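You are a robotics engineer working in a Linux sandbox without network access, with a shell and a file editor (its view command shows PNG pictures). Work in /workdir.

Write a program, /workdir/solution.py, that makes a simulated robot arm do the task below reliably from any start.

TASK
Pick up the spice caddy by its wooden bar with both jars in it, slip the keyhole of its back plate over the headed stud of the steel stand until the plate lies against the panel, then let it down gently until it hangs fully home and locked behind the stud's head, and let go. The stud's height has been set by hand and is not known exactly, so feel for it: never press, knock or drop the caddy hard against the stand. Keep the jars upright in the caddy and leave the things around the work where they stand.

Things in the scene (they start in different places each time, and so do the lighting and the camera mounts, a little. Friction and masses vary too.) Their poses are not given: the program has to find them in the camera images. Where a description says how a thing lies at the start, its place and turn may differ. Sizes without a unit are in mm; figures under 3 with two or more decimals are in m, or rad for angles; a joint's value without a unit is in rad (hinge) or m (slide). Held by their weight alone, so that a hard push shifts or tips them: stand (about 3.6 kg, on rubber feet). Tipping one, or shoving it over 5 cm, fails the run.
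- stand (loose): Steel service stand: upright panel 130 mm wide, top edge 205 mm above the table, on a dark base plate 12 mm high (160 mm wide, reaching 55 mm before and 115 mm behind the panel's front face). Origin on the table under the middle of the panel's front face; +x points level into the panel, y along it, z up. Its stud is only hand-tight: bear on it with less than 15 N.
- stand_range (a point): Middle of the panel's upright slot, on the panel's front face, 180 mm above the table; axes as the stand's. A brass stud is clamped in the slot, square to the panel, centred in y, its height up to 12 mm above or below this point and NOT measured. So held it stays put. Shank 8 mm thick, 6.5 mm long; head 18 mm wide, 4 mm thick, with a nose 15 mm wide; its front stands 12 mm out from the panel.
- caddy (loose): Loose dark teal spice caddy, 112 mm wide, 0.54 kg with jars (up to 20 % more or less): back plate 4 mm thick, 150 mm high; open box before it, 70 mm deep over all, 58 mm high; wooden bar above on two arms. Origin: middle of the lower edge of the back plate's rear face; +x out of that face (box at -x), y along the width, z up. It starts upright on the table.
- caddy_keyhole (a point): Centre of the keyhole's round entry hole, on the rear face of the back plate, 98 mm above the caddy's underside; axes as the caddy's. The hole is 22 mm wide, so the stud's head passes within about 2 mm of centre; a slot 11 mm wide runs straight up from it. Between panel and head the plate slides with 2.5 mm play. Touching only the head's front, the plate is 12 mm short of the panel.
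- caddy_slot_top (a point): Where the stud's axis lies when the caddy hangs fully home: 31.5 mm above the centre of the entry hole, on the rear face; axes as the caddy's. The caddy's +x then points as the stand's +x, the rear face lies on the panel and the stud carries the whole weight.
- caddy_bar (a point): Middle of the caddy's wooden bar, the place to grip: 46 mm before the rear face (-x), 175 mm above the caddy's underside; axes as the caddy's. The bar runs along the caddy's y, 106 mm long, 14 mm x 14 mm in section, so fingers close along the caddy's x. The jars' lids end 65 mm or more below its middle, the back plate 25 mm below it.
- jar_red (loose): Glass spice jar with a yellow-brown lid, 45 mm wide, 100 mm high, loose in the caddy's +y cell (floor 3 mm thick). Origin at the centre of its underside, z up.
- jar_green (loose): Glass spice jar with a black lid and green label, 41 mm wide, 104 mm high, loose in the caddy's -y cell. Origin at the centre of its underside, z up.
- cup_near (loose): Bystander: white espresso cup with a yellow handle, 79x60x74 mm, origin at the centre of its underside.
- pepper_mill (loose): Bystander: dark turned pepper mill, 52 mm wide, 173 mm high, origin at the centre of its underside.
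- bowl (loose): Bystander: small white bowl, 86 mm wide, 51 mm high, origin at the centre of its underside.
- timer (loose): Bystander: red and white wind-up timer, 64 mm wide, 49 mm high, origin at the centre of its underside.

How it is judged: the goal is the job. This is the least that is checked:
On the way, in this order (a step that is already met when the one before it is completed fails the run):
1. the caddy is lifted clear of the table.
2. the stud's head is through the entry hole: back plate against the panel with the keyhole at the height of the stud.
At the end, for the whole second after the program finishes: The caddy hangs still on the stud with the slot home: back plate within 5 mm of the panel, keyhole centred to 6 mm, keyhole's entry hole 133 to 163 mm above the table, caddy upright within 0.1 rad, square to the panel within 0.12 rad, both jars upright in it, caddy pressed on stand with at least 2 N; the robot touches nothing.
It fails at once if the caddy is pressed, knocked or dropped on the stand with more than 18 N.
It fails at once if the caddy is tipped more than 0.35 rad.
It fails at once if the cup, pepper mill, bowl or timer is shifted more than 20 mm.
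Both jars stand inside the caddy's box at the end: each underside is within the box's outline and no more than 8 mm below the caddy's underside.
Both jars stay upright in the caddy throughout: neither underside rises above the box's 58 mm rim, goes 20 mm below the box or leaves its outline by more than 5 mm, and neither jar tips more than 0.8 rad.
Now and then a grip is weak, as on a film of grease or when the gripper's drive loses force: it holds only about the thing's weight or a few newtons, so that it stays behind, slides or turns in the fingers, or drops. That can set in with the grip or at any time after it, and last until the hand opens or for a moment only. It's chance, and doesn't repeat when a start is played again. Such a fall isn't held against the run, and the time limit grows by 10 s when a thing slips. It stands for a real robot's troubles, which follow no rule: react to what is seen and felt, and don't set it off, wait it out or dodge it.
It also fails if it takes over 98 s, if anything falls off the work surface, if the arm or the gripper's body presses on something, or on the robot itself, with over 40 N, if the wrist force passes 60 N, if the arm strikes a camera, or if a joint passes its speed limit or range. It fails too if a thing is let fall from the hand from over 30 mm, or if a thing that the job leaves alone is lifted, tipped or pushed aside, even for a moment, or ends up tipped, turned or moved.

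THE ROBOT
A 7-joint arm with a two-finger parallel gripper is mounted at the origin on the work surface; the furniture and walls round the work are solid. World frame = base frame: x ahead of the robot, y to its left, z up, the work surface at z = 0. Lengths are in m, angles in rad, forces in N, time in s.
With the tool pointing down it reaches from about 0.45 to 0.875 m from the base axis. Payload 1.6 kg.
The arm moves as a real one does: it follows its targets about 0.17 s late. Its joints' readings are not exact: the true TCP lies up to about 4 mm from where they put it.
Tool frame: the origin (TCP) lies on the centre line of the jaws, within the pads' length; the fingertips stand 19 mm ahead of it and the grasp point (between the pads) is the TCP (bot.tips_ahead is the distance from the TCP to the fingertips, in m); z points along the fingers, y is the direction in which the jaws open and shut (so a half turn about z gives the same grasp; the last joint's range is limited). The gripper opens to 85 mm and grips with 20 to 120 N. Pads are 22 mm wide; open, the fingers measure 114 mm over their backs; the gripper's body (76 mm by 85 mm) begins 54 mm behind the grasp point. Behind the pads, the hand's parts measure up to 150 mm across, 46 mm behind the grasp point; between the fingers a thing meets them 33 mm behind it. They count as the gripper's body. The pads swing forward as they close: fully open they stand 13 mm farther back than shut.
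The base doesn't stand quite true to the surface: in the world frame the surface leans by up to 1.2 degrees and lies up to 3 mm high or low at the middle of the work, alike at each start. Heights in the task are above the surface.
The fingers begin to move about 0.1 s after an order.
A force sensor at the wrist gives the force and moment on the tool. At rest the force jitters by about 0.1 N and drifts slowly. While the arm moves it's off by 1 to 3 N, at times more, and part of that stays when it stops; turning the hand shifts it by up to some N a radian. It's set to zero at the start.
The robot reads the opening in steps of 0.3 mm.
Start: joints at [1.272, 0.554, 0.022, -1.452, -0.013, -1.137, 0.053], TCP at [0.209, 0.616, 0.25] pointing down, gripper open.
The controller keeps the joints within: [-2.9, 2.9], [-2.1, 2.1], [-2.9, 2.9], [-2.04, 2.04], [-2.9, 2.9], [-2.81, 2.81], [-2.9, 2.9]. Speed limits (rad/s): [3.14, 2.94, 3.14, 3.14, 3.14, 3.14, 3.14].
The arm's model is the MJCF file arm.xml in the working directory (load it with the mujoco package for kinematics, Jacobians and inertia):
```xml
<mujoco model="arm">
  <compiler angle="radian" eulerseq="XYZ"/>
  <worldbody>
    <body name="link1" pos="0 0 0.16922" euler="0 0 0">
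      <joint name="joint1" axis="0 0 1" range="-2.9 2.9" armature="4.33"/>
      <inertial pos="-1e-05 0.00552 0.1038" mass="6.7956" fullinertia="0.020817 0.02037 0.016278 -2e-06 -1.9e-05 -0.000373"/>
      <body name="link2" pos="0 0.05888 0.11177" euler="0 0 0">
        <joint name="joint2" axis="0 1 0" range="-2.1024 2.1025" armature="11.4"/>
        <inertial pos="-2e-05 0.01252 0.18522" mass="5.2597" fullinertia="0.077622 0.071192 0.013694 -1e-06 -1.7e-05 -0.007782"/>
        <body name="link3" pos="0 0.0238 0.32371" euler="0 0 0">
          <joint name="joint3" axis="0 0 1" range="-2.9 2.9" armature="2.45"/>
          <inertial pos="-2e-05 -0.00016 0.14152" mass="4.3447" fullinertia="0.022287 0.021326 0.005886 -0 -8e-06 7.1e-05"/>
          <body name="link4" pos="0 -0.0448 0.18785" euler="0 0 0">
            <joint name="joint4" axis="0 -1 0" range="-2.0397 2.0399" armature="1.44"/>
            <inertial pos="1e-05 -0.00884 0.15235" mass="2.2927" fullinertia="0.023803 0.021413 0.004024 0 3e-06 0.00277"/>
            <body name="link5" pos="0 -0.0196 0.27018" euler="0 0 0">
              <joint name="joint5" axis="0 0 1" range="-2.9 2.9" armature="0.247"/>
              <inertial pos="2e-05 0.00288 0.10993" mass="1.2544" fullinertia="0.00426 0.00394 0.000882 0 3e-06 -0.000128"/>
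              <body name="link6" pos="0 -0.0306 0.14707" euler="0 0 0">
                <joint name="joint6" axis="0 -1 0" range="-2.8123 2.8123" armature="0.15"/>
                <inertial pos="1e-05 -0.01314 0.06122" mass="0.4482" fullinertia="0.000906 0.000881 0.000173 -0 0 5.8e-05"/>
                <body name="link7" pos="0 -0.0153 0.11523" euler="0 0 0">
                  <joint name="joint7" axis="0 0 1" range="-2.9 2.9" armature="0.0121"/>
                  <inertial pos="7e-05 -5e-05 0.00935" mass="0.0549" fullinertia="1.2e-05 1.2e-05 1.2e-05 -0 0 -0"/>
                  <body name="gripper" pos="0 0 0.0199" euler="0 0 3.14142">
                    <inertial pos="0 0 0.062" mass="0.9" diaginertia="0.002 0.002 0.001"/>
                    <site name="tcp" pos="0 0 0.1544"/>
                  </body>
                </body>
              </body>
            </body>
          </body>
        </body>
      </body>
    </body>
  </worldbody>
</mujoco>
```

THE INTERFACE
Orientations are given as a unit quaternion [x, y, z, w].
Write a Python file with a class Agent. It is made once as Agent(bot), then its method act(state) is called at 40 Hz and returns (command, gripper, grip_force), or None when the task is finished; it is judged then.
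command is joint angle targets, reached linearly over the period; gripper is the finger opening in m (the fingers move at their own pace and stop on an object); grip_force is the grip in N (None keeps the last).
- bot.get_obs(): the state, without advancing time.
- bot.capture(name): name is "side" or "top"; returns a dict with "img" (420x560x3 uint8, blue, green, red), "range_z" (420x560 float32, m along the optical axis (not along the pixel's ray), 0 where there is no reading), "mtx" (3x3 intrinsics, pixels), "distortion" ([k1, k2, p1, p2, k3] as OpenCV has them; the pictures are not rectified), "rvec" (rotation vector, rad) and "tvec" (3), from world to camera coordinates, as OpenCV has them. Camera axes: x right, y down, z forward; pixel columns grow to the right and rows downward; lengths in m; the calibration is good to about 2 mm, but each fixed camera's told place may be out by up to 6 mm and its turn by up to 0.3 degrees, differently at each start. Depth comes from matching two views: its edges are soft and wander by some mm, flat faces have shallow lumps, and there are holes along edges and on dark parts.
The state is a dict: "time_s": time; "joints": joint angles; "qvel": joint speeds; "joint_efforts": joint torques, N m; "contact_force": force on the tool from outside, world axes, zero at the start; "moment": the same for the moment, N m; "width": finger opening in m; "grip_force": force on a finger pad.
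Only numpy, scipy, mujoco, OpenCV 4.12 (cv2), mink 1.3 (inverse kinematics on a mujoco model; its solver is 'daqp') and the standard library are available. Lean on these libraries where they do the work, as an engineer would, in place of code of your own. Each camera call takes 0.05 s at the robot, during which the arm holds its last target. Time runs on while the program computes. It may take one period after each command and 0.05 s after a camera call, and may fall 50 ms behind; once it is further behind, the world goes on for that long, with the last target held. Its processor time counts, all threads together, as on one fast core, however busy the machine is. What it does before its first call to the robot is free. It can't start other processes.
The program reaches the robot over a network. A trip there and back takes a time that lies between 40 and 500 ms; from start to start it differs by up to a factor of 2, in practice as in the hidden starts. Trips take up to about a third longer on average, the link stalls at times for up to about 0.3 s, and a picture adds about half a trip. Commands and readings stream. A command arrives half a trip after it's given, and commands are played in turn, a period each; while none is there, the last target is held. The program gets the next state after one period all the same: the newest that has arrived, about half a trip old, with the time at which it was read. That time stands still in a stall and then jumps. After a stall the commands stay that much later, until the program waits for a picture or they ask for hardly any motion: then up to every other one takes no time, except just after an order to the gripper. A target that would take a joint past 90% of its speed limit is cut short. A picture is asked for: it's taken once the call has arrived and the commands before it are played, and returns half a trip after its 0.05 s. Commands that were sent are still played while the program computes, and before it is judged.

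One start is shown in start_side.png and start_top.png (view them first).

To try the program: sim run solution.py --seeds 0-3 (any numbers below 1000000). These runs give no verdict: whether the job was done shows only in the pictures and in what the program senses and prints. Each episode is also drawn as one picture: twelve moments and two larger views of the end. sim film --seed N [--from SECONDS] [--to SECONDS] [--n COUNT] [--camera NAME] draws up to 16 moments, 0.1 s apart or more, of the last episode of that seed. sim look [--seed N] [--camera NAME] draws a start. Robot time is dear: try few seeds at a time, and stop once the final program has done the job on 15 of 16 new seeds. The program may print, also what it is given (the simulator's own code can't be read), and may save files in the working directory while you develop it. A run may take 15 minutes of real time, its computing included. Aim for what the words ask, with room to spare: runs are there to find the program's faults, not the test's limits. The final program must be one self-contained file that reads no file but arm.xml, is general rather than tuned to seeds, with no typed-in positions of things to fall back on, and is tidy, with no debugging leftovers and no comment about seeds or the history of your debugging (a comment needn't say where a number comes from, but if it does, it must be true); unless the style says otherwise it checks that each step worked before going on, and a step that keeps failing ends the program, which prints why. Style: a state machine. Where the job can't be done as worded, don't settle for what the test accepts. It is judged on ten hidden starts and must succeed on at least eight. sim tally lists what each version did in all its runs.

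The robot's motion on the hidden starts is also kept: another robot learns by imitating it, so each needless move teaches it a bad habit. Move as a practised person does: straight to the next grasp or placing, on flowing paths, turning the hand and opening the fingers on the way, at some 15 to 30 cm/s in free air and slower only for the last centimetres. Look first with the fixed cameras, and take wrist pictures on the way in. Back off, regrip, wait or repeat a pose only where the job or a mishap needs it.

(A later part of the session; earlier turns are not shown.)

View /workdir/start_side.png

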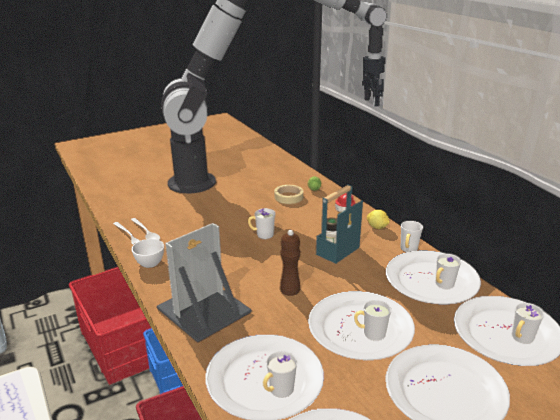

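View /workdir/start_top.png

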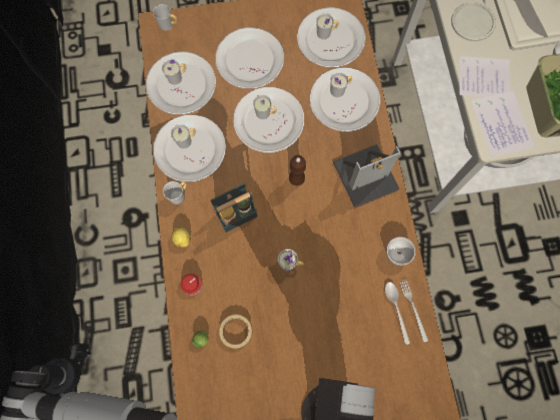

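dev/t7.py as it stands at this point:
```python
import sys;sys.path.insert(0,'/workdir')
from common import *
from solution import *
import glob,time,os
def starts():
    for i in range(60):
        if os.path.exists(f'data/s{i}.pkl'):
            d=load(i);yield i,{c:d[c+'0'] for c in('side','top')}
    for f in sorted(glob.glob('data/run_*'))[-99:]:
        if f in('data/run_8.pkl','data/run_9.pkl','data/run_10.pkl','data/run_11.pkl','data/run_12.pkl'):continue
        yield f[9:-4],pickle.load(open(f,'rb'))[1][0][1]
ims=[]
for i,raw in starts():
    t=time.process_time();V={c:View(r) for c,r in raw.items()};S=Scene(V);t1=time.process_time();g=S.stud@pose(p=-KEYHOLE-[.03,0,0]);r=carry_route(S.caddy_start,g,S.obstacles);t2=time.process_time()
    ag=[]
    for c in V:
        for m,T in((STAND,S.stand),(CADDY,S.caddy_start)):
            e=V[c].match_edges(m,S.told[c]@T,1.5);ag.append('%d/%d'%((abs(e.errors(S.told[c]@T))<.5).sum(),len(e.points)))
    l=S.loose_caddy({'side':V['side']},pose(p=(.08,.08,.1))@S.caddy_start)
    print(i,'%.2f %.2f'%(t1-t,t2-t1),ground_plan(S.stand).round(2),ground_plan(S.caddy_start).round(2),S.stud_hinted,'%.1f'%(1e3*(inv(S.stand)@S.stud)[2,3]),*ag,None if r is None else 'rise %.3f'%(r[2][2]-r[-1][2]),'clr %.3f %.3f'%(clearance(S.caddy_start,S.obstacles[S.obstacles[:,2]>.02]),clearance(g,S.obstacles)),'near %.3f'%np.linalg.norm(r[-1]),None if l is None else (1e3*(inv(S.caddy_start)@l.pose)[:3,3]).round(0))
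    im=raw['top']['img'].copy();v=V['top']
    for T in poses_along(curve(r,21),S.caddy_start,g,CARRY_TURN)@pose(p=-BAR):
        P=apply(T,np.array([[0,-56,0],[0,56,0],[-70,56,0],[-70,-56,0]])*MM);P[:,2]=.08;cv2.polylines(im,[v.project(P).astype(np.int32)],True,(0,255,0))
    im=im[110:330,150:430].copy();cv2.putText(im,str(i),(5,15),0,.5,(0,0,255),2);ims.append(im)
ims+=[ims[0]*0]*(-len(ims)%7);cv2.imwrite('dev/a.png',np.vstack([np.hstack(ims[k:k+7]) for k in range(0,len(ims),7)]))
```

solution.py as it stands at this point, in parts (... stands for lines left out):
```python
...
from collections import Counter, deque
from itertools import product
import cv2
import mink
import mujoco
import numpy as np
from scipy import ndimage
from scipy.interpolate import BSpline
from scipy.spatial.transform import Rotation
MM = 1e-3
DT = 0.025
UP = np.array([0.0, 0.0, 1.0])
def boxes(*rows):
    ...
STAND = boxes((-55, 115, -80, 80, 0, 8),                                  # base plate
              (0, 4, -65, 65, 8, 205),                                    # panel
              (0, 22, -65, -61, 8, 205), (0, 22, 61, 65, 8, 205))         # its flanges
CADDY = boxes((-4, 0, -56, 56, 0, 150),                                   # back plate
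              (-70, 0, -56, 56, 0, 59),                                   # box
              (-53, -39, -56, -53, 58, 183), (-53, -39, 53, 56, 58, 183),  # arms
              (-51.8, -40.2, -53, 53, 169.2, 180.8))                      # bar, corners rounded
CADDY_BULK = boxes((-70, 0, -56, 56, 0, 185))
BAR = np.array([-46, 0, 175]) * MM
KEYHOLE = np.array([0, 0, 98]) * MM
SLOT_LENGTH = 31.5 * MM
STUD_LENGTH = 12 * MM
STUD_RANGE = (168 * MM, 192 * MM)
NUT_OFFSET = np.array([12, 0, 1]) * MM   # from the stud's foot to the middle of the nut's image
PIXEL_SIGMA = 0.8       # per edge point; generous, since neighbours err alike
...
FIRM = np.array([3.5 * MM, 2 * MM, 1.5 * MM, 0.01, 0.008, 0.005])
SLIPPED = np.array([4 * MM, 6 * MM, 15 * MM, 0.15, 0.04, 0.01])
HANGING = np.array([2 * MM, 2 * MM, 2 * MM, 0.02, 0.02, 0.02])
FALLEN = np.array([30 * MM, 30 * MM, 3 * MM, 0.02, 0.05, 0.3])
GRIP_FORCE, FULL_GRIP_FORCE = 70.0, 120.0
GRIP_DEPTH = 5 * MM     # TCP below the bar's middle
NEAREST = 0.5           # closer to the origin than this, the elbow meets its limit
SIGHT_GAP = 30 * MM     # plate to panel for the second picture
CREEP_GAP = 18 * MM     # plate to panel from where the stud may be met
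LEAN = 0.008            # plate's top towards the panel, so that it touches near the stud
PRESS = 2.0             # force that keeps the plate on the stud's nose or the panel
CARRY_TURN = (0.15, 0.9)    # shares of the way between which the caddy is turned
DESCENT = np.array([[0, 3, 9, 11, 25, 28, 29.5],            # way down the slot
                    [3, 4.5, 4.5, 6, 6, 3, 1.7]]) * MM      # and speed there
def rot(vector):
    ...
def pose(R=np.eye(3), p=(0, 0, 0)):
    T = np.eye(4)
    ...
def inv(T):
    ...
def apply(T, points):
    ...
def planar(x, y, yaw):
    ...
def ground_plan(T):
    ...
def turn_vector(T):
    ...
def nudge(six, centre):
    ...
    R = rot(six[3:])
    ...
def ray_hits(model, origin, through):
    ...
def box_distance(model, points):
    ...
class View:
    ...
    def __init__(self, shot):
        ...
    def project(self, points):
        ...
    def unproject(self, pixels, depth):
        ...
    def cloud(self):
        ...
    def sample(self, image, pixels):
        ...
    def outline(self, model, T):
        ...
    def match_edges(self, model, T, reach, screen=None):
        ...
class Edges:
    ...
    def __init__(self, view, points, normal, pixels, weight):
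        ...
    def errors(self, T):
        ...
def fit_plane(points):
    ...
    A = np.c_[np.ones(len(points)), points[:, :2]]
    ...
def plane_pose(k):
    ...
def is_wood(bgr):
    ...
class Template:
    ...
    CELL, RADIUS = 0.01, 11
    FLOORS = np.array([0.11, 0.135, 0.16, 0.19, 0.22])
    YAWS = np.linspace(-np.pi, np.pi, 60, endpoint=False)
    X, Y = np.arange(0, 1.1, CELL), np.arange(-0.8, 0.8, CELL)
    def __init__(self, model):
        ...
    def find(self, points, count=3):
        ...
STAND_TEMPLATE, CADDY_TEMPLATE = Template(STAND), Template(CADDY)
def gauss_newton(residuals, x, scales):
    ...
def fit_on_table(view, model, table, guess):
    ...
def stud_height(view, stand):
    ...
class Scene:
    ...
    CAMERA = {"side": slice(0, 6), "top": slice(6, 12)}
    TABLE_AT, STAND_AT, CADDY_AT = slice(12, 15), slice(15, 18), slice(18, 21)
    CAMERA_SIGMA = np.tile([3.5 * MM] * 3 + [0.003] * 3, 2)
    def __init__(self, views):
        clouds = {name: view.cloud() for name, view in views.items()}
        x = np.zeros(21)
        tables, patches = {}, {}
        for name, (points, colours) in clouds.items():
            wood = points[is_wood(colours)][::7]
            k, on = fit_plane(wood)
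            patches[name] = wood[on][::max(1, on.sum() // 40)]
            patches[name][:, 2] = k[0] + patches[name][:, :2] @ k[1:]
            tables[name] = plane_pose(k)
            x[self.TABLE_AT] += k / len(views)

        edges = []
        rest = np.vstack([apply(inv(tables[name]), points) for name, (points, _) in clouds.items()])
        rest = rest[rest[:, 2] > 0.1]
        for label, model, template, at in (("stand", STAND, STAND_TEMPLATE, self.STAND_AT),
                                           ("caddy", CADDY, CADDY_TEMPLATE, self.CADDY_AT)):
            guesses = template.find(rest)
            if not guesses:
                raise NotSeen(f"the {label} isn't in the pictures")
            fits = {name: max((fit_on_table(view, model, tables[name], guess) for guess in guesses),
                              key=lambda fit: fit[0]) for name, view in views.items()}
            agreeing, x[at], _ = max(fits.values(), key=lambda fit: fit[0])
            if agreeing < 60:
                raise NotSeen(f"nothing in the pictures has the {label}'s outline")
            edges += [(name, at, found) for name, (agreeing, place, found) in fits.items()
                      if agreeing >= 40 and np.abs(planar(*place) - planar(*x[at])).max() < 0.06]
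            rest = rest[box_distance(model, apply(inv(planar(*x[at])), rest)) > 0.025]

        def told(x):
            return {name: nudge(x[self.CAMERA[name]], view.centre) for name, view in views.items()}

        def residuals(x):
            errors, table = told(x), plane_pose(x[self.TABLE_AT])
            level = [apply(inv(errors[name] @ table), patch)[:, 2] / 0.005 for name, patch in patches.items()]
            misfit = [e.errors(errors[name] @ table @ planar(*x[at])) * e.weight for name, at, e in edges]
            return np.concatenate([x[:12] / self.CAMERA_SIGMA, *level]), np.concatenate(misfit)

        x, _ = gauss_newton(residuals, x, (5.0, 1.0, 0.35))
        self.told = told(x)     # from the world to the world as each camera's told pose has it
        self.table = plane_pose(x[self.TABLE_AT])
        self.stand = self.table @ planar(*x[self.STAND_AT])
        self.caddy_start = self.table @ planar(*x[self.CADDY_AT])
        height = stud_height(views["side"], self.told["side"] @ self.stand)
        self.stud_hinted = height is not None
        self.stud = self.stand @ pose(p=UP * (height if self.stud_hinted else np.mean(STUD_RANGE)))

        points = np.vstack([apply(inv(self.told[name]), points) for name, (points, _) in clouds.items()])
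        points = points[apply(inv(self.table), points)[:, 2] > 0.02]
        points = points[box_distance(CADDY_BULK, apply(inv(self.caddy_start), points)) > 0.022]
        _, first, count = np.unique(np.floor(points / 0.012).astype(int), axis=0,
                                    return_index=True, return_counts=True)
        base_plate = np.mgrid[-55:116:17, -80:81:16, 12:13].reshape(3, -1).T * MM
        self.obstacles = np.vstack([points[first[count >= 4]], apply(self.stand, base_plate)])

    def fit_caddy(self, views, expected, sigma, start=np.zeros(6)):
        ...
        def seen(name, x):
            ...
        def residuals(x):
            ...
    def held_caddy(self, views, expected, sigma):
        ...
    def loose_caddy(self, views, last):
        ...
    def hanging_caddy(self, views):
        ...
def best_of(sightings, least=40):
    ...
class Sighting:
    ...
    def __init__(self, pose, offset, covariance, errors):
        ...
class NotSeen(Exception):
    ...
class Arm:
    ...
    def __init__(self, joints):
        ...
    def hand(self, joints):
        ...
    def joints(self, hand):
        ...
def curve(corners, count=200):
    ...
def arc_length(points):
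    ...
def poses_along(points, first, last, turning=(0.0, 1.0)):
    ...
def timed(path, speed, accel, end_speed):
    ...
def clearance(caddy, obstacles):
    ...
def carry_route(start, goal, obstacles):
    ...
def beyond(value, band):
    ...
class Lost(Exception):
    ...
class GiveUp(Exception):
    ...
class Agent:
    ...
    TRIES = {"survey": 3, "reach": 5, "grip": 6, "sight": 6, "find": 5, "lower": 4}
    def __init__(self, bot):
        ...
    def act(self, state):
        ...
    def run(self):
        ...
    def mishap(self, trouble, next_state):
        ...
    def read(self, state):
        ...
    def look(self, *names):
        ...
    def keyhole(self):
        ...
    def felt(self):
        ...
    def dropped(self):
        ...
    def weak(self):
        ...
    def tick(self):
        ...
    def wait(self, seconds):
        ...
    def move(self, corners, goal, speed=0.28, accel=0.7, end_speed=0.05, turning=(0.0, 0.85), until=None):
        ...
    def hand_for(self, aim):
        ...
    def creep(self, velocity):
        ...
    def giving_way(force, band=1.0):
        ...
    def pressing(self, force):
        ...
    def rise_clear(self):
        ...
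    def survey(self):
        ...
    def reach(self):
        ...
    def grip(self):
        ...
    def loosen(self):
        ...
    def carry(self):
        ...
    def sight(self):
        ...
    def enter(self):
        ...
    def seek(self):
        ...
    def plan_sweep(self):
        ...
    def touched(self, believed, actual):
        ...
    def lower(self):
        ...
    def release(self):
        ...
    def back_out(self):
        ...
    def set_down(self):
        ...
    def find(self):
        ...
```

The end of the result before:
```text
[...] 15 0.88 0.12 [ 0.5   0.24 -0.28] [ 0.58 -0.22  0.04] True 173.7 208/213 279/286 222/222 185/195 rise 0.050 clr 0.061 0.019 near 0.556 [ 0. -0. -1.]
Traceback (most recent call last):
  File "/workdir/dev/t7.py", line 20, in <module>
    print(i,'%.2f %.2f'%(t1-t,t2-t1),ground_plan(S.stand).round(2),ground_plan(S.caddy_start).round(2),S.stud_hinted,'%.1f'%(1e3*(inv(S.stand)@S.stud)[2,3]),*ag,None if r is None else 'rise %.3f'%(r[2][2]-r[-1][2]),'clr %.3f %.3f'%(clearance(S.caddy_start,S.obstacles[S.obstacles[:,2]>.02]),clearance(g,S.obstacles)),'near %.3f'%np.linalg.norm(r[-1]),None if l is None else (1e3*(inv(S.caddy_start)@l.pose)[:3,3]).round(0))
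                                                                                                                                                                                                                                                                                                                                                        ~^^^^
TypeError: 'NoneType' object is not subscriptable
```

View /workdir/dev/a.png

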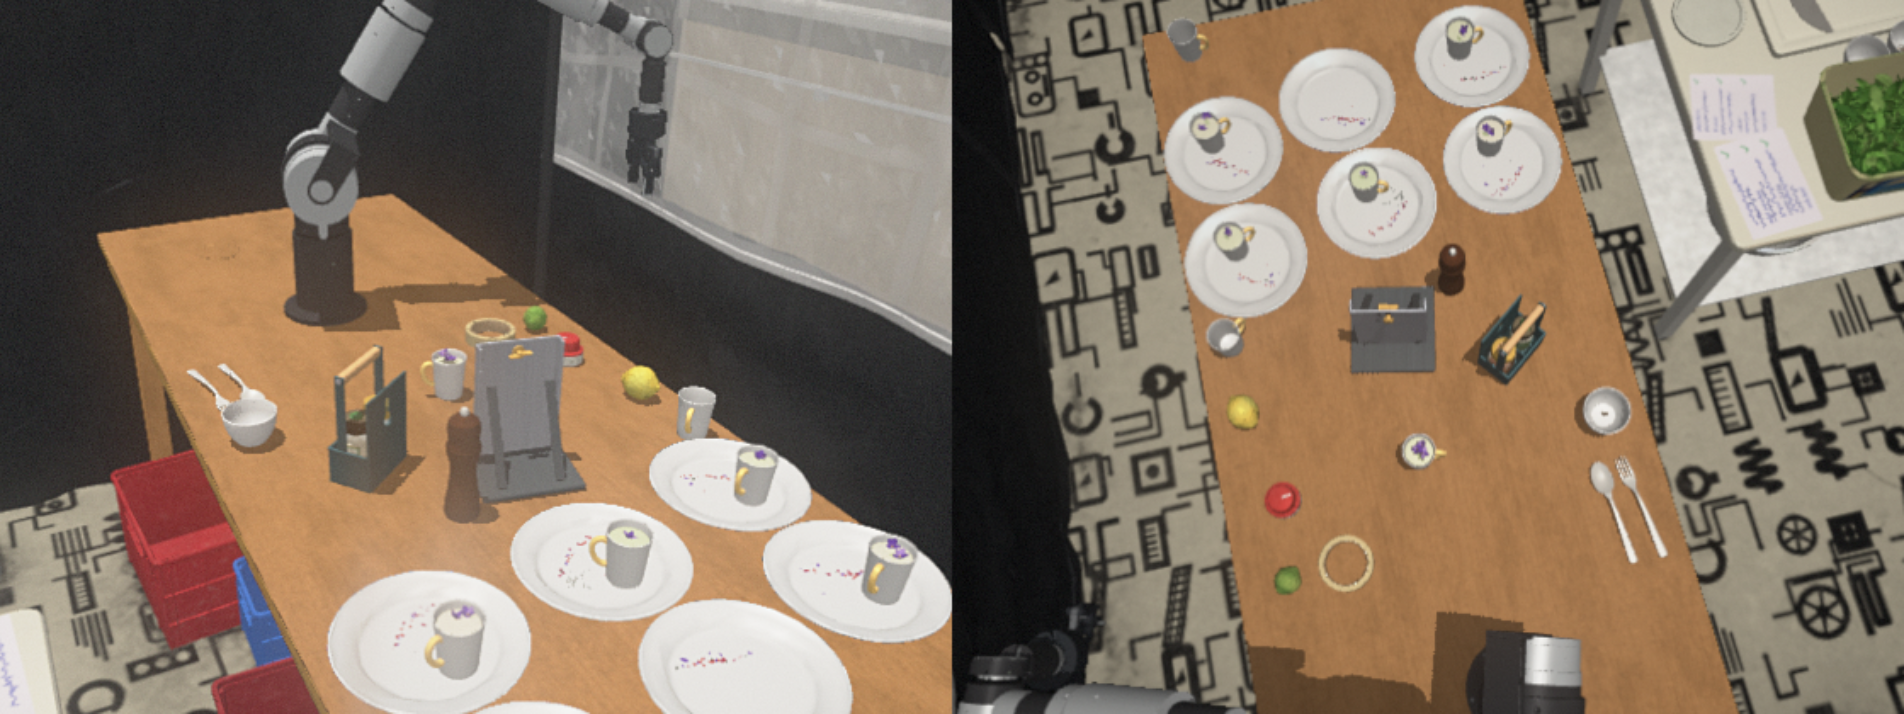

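```bash
cd /workdir; python - <<'E'
s=open('solution.py').read()
def rep(a,b):
    global s
    assert s.count(a)==1,(s.count(a),a); s=s.replace(a,b)
rep('''        _, first, count = np.unique''','''        # The stand goes in by its shape: its depth readings smear at the edges.
        points = points[box_distance(STAND[1:], apply(inv(self.stand), points)) > 0.035]
        _, first, count = np.unique''')
rep('''        self.obstacles = np.vstack([points[first[count >= 4]], apply(self.stand, base_plate)])
''','''        panel = np.mgrid[0:23:22, -65:66:13, 25:206:20].reshape(3, -1).T * MM
        self.obstacles = np.vstack([points[first[count >= 4]], apply(self.stand, np.vstack([base_plate, panel])),
                                    apply(self.stud, np.array([-STUD_LENGTH, 0, 0]))])
''')
open('solution.py','w').write(s)
E
sed -i "s/'near %.3f'%np.linalg.norm(r\[-1\])/'near %.3f'%np.linalg.norm(apply(g,BAR))/; s/for T in poses_along(curve(r,21),S.caddy_start,g,CARRY_TURN)@pose(p=-BAR):/for T in (poses_along(curve(r,21),S.caddy_start,g,CARRY_TURN)@pose(p=-BAR) if r else [g]):/" dev/t7.py; OMP_NUM_THREADS=1 python dev/t7.py
```

View /workdir/dev/a.png

```text
0 1.12 0.12 [ 0.55  0.15 -0.29] [ 0.62 -0.2   0.23] True 182.1 204/214 273/283 190/190 163/192 rise 0.025 clr 0.055 0.018 near 0.569 [-0. -0. -0.]
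1 1.11 0.05 [ 0.64 -0.19  0.27] [ 0.66  0.24 -0.26] True 178.1 226/237 251/273 231/232 187/192 rise 0.000 clr 0.038 0.018 near 0.655 [ 3. -1.  1.]
2 1.05 0.08 [ 0.56  0.22 -0.25] [ 0.69 -0.13 -0.17] True 184.8 208/243 249/264 195/216 149/153 rise 0.000 clr 0.061 0.018 near 0.604 [ 0. -0. -0.]
3 1.11 0.04 [ 0.63 -0.21  0.05] [ 0.63  0.21 -0.21] True 184.9 224/251 230/260 227/228 173/178 rise 0.000 clr 0.038 0.018 near 0.643 [ 9. -4.  2.]
4 1.05 0.08 [ 0.54  0.18 -0.26] [ 0.52 -0.14 -0.12] True 191.1 245/258 254/263 199/199 162/183 rise 0.025 clr 0.036 0.018 near 0.571 [ 0. -1. -0.]
5 1.01 0.06 [ 0.48 -0.24 -0.13] [ 0.65  0.2  -0.33] True 181.4 257/268 215/283 223/226 182/188 rise 0.025 clr 0.066 0.018 near 0.527 [ 6. -1.  2.]
10 0.75 0.03 [ 0.65  0.08 -0.21] [ 0.61 -0.11  0.65] True 187.1 180/193 273/273 162/163 187/194 rise 0.000 clr 0.102 0.018 near 0.638 [ 0. -1.  0.]
14 0.78 0.04 [ 0.67 -0.14  0.22] [ 0.53  0.09 -0.09] True 184.7 198/253 234/249 222/225 175/198 rise 0.000 clr 0.058 0.018 near 0.662 [ 2. -1.  1.]
15 1.05 0.11 [ 0.5   0.24 -0.28] [ 0.58 -0.22  0.04] True 173.7 208/213 279/286 222/222 185/195 rise 0.050 clr 0.061 0.018 near 0.556 [ 0. -0. -1.]
16 0.85 0.13 [ 0.63 -0.19 -0.09] [0.61 0.13 0.03] True 172.2 254/260 230/240 212/215 171/186 None clr 0.022 0.018 near 0.639 [-1.  1. -1.]
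17 0.85 0.03 [ 0.6   0.13 -0.08] [ 0.5  -0.2  -0.03] True 183.0 166/182 264/277 153/157 191/194 rise 0.000 clr 0.031 0.018 near 0.596 [-1.  0. -1.]
18 0.77 0.03 [ 0.59 -0.13 -0.25] [ 0.48  0.08 -0.28] True 185.3 247/263 209/214 171/171 141/159 rise 0.000 clr 0.030 0.018 near 0.590 [ 2. -0.  1.]
19 0.79 0.03 [ 0.57 -0.16 -0.26] [ 0.58  0.12 -0.23] True 179.3 263/270 228/254 184/185 165/173 rise 0.000 clr 0.070 0.018 near 0.574 [13. -4.  3.]
20 0.80 0.03 [ 0.6  -0.27  0.02] [0.57 0.11 0.56] True 169.7 166/258 238/249 212/229 186/193 rise 0.000 clr 0.114 0.018 near 0.641 [ 1. -3.  1.]
21 0.86 0.07 [ 0.63  0.08 -0.25] [ 0.52 -0.27 -0.8 ] True 172.4 214/231 271/284 172/174 103/179 rise 0.025 clr 0.044 0.018 near 0.619 [-1. -1. -1.]
22 0.73 0.10 [ 0.6  -0.15  0.09] [0.6  0.05 0.39] True 171.7 221/249 178/195 215/223 180/182 rise 0.050 clr 0.036 0.018 near 0.606 [ 0. -0.  0.]
23 0.71 0.10 [ 0.5   0.18 -0.23] [ 0.58 -0.12 -0.44] True 185.0 187/249 258/289 199/199 176/187 rise 0.050 clr 0.065 0.018 near 0.540 [1. 0. 0.]
24 0.80 0.10 [ 0.63 -0.24  0.  ] [ 0.63  0.1  -0.71] True 176.7 253/261 185/200 221/227 187/191 None clr 0.025 0.018 near 0.649 [2. 0. 1.]
25 0.76 0.03 [ 0.64  0.1  -0.08] [ 0.6  -0.18  0.29] True 187.4 166/235 267/283 138/147 189/195 rise 0.000 clr 0.114 0.018 near 0.630 [ 1. -0.  0.]
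26 0.82 0.07 [0.51 0.23 0.13] [ 0.59 -0.24 -0.65] True 188.6 215/238 282/288 173/175 150/178 rise 0.025 clr 0.076 0.018 near 0.555 [-2. -1. -2.]
27 0.81 0.03 [ 0.64 -0.21 -0.11] [ 0.47  0.3  -0.08] True 175.2 261/264 276/287 216/217 166/179 rise 0.000 clr 0.037 0.018 near 0.654 [ 2. -0.  1.]
28 0.78 0.03 [ 0.63  0.23 -0.28] [ 0.58 -0.18  0.31] True 180.2 207/227 281/285 222/225 189/198 rise 0.000 clr 0.079 0.018 near 0.663 [-3.  2. -2.]
29 0.84 0.03 [ 0.61 -0.15 -0.2 ] [0.61 0.27 0.59] True 174.0 262/266 253/264 192/192 147/150 rise 0.000 clr 0.031 0.018 near 0.605 [0. 0. 0.]
30 0.80 0.04 [0.59 0.22 0.06] [ 0.53 -0.07 -0.04] True 186.1 216/254 281/285 152/172 157/165 rise 0.000 clr 0.050 0.018 near 0.614 [ 0. -0. -0.]
31 0.82 0.09 [ 0.49 -0.11 -0.02] [ 0.63  0.08 -0.5 ] True 175.6 236/245 201/222 213/215 174/175 rise 0.025 clr 0.087 0.018 near 0.494 [ 4. -0.  2.]
32 0.84 0.03 [ 0.67 -0.2  -0.11] [0.62 0.26 0.43] True 172.8 256/263 251/262 217/217 150/208 rise 0.000 clr 0.047 0.018 near 0.671 [ 1. -0.  0.]
33 0.81 0.03 [ 0.62 -0.14 -0.15] [ 0.62  0.25 -0.07] True 168.7 247/263 278/286 187/197 186/190 rise 0.000 clr 0.029 0.018 near 0.617 [ 0.  0. -0.]
103767 0.92 0.03 [ 0.67 -0.15 -0.19] [ 0.52  0.14 -0.32] True 191.0 247/264 215/237 187/187 171/187 rise 0.000 clr 0.094 0.018 near 0.662 [ 1. -1. -0.]
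110694 0.93 0.04 [ 0.67  0.17 -0.28] [ 0.55 -0.05 -0.07] True 179.9 175/259 231/286 187/212 173/180 rise 0.000 clr 0.028 0.018 near 0.679 [-0. -0. -1.]
115574 1.04 0.03 [ 0.54 -0.24 -0.15] [ 0.65  0.2  -0.4 ] True 171.9 251/256 205/242 219/226 182/194 rise 0.000 clr 0.062 0.018 near 0.577 [11. -3.  3.]
13 1.20 0.04 [ 0.65 -0.12 -0.16] [0.53 0.31 0.51] True 187.9 252/263 228/238 196/198 171/190 rise 0.000 clr 0.035 0.018 near 0.641 [-0.  0. -1.]
14 0.88 0.09 [ 0.48  0.11 -0.07] [ 0.57 -0.09 -0.3 ] True 173.6 205/223 242/250 157/157 167/189 rise 0.050 clr 0.048 0.018 near 0.486 [-0. -0. -0.]
15 0.85 0.03 [0.54 0.22 0.17] [ 0.66 -0.08 -0.16] True 182.4 240/254 254/266 158/158 174/178 rise 0.000 clr 0.035 0.018 near 0.568 [-1.  0. -1.]
16 0.93 0.09 [ 0.49 -0.05  0.17] [0.57 0.21 0.65] True 185.1 246/254 225/243 209/212 178/180 rise 0.025 clr 0.096 0.015 near 0.497 [ 0. -1.  1.]
```

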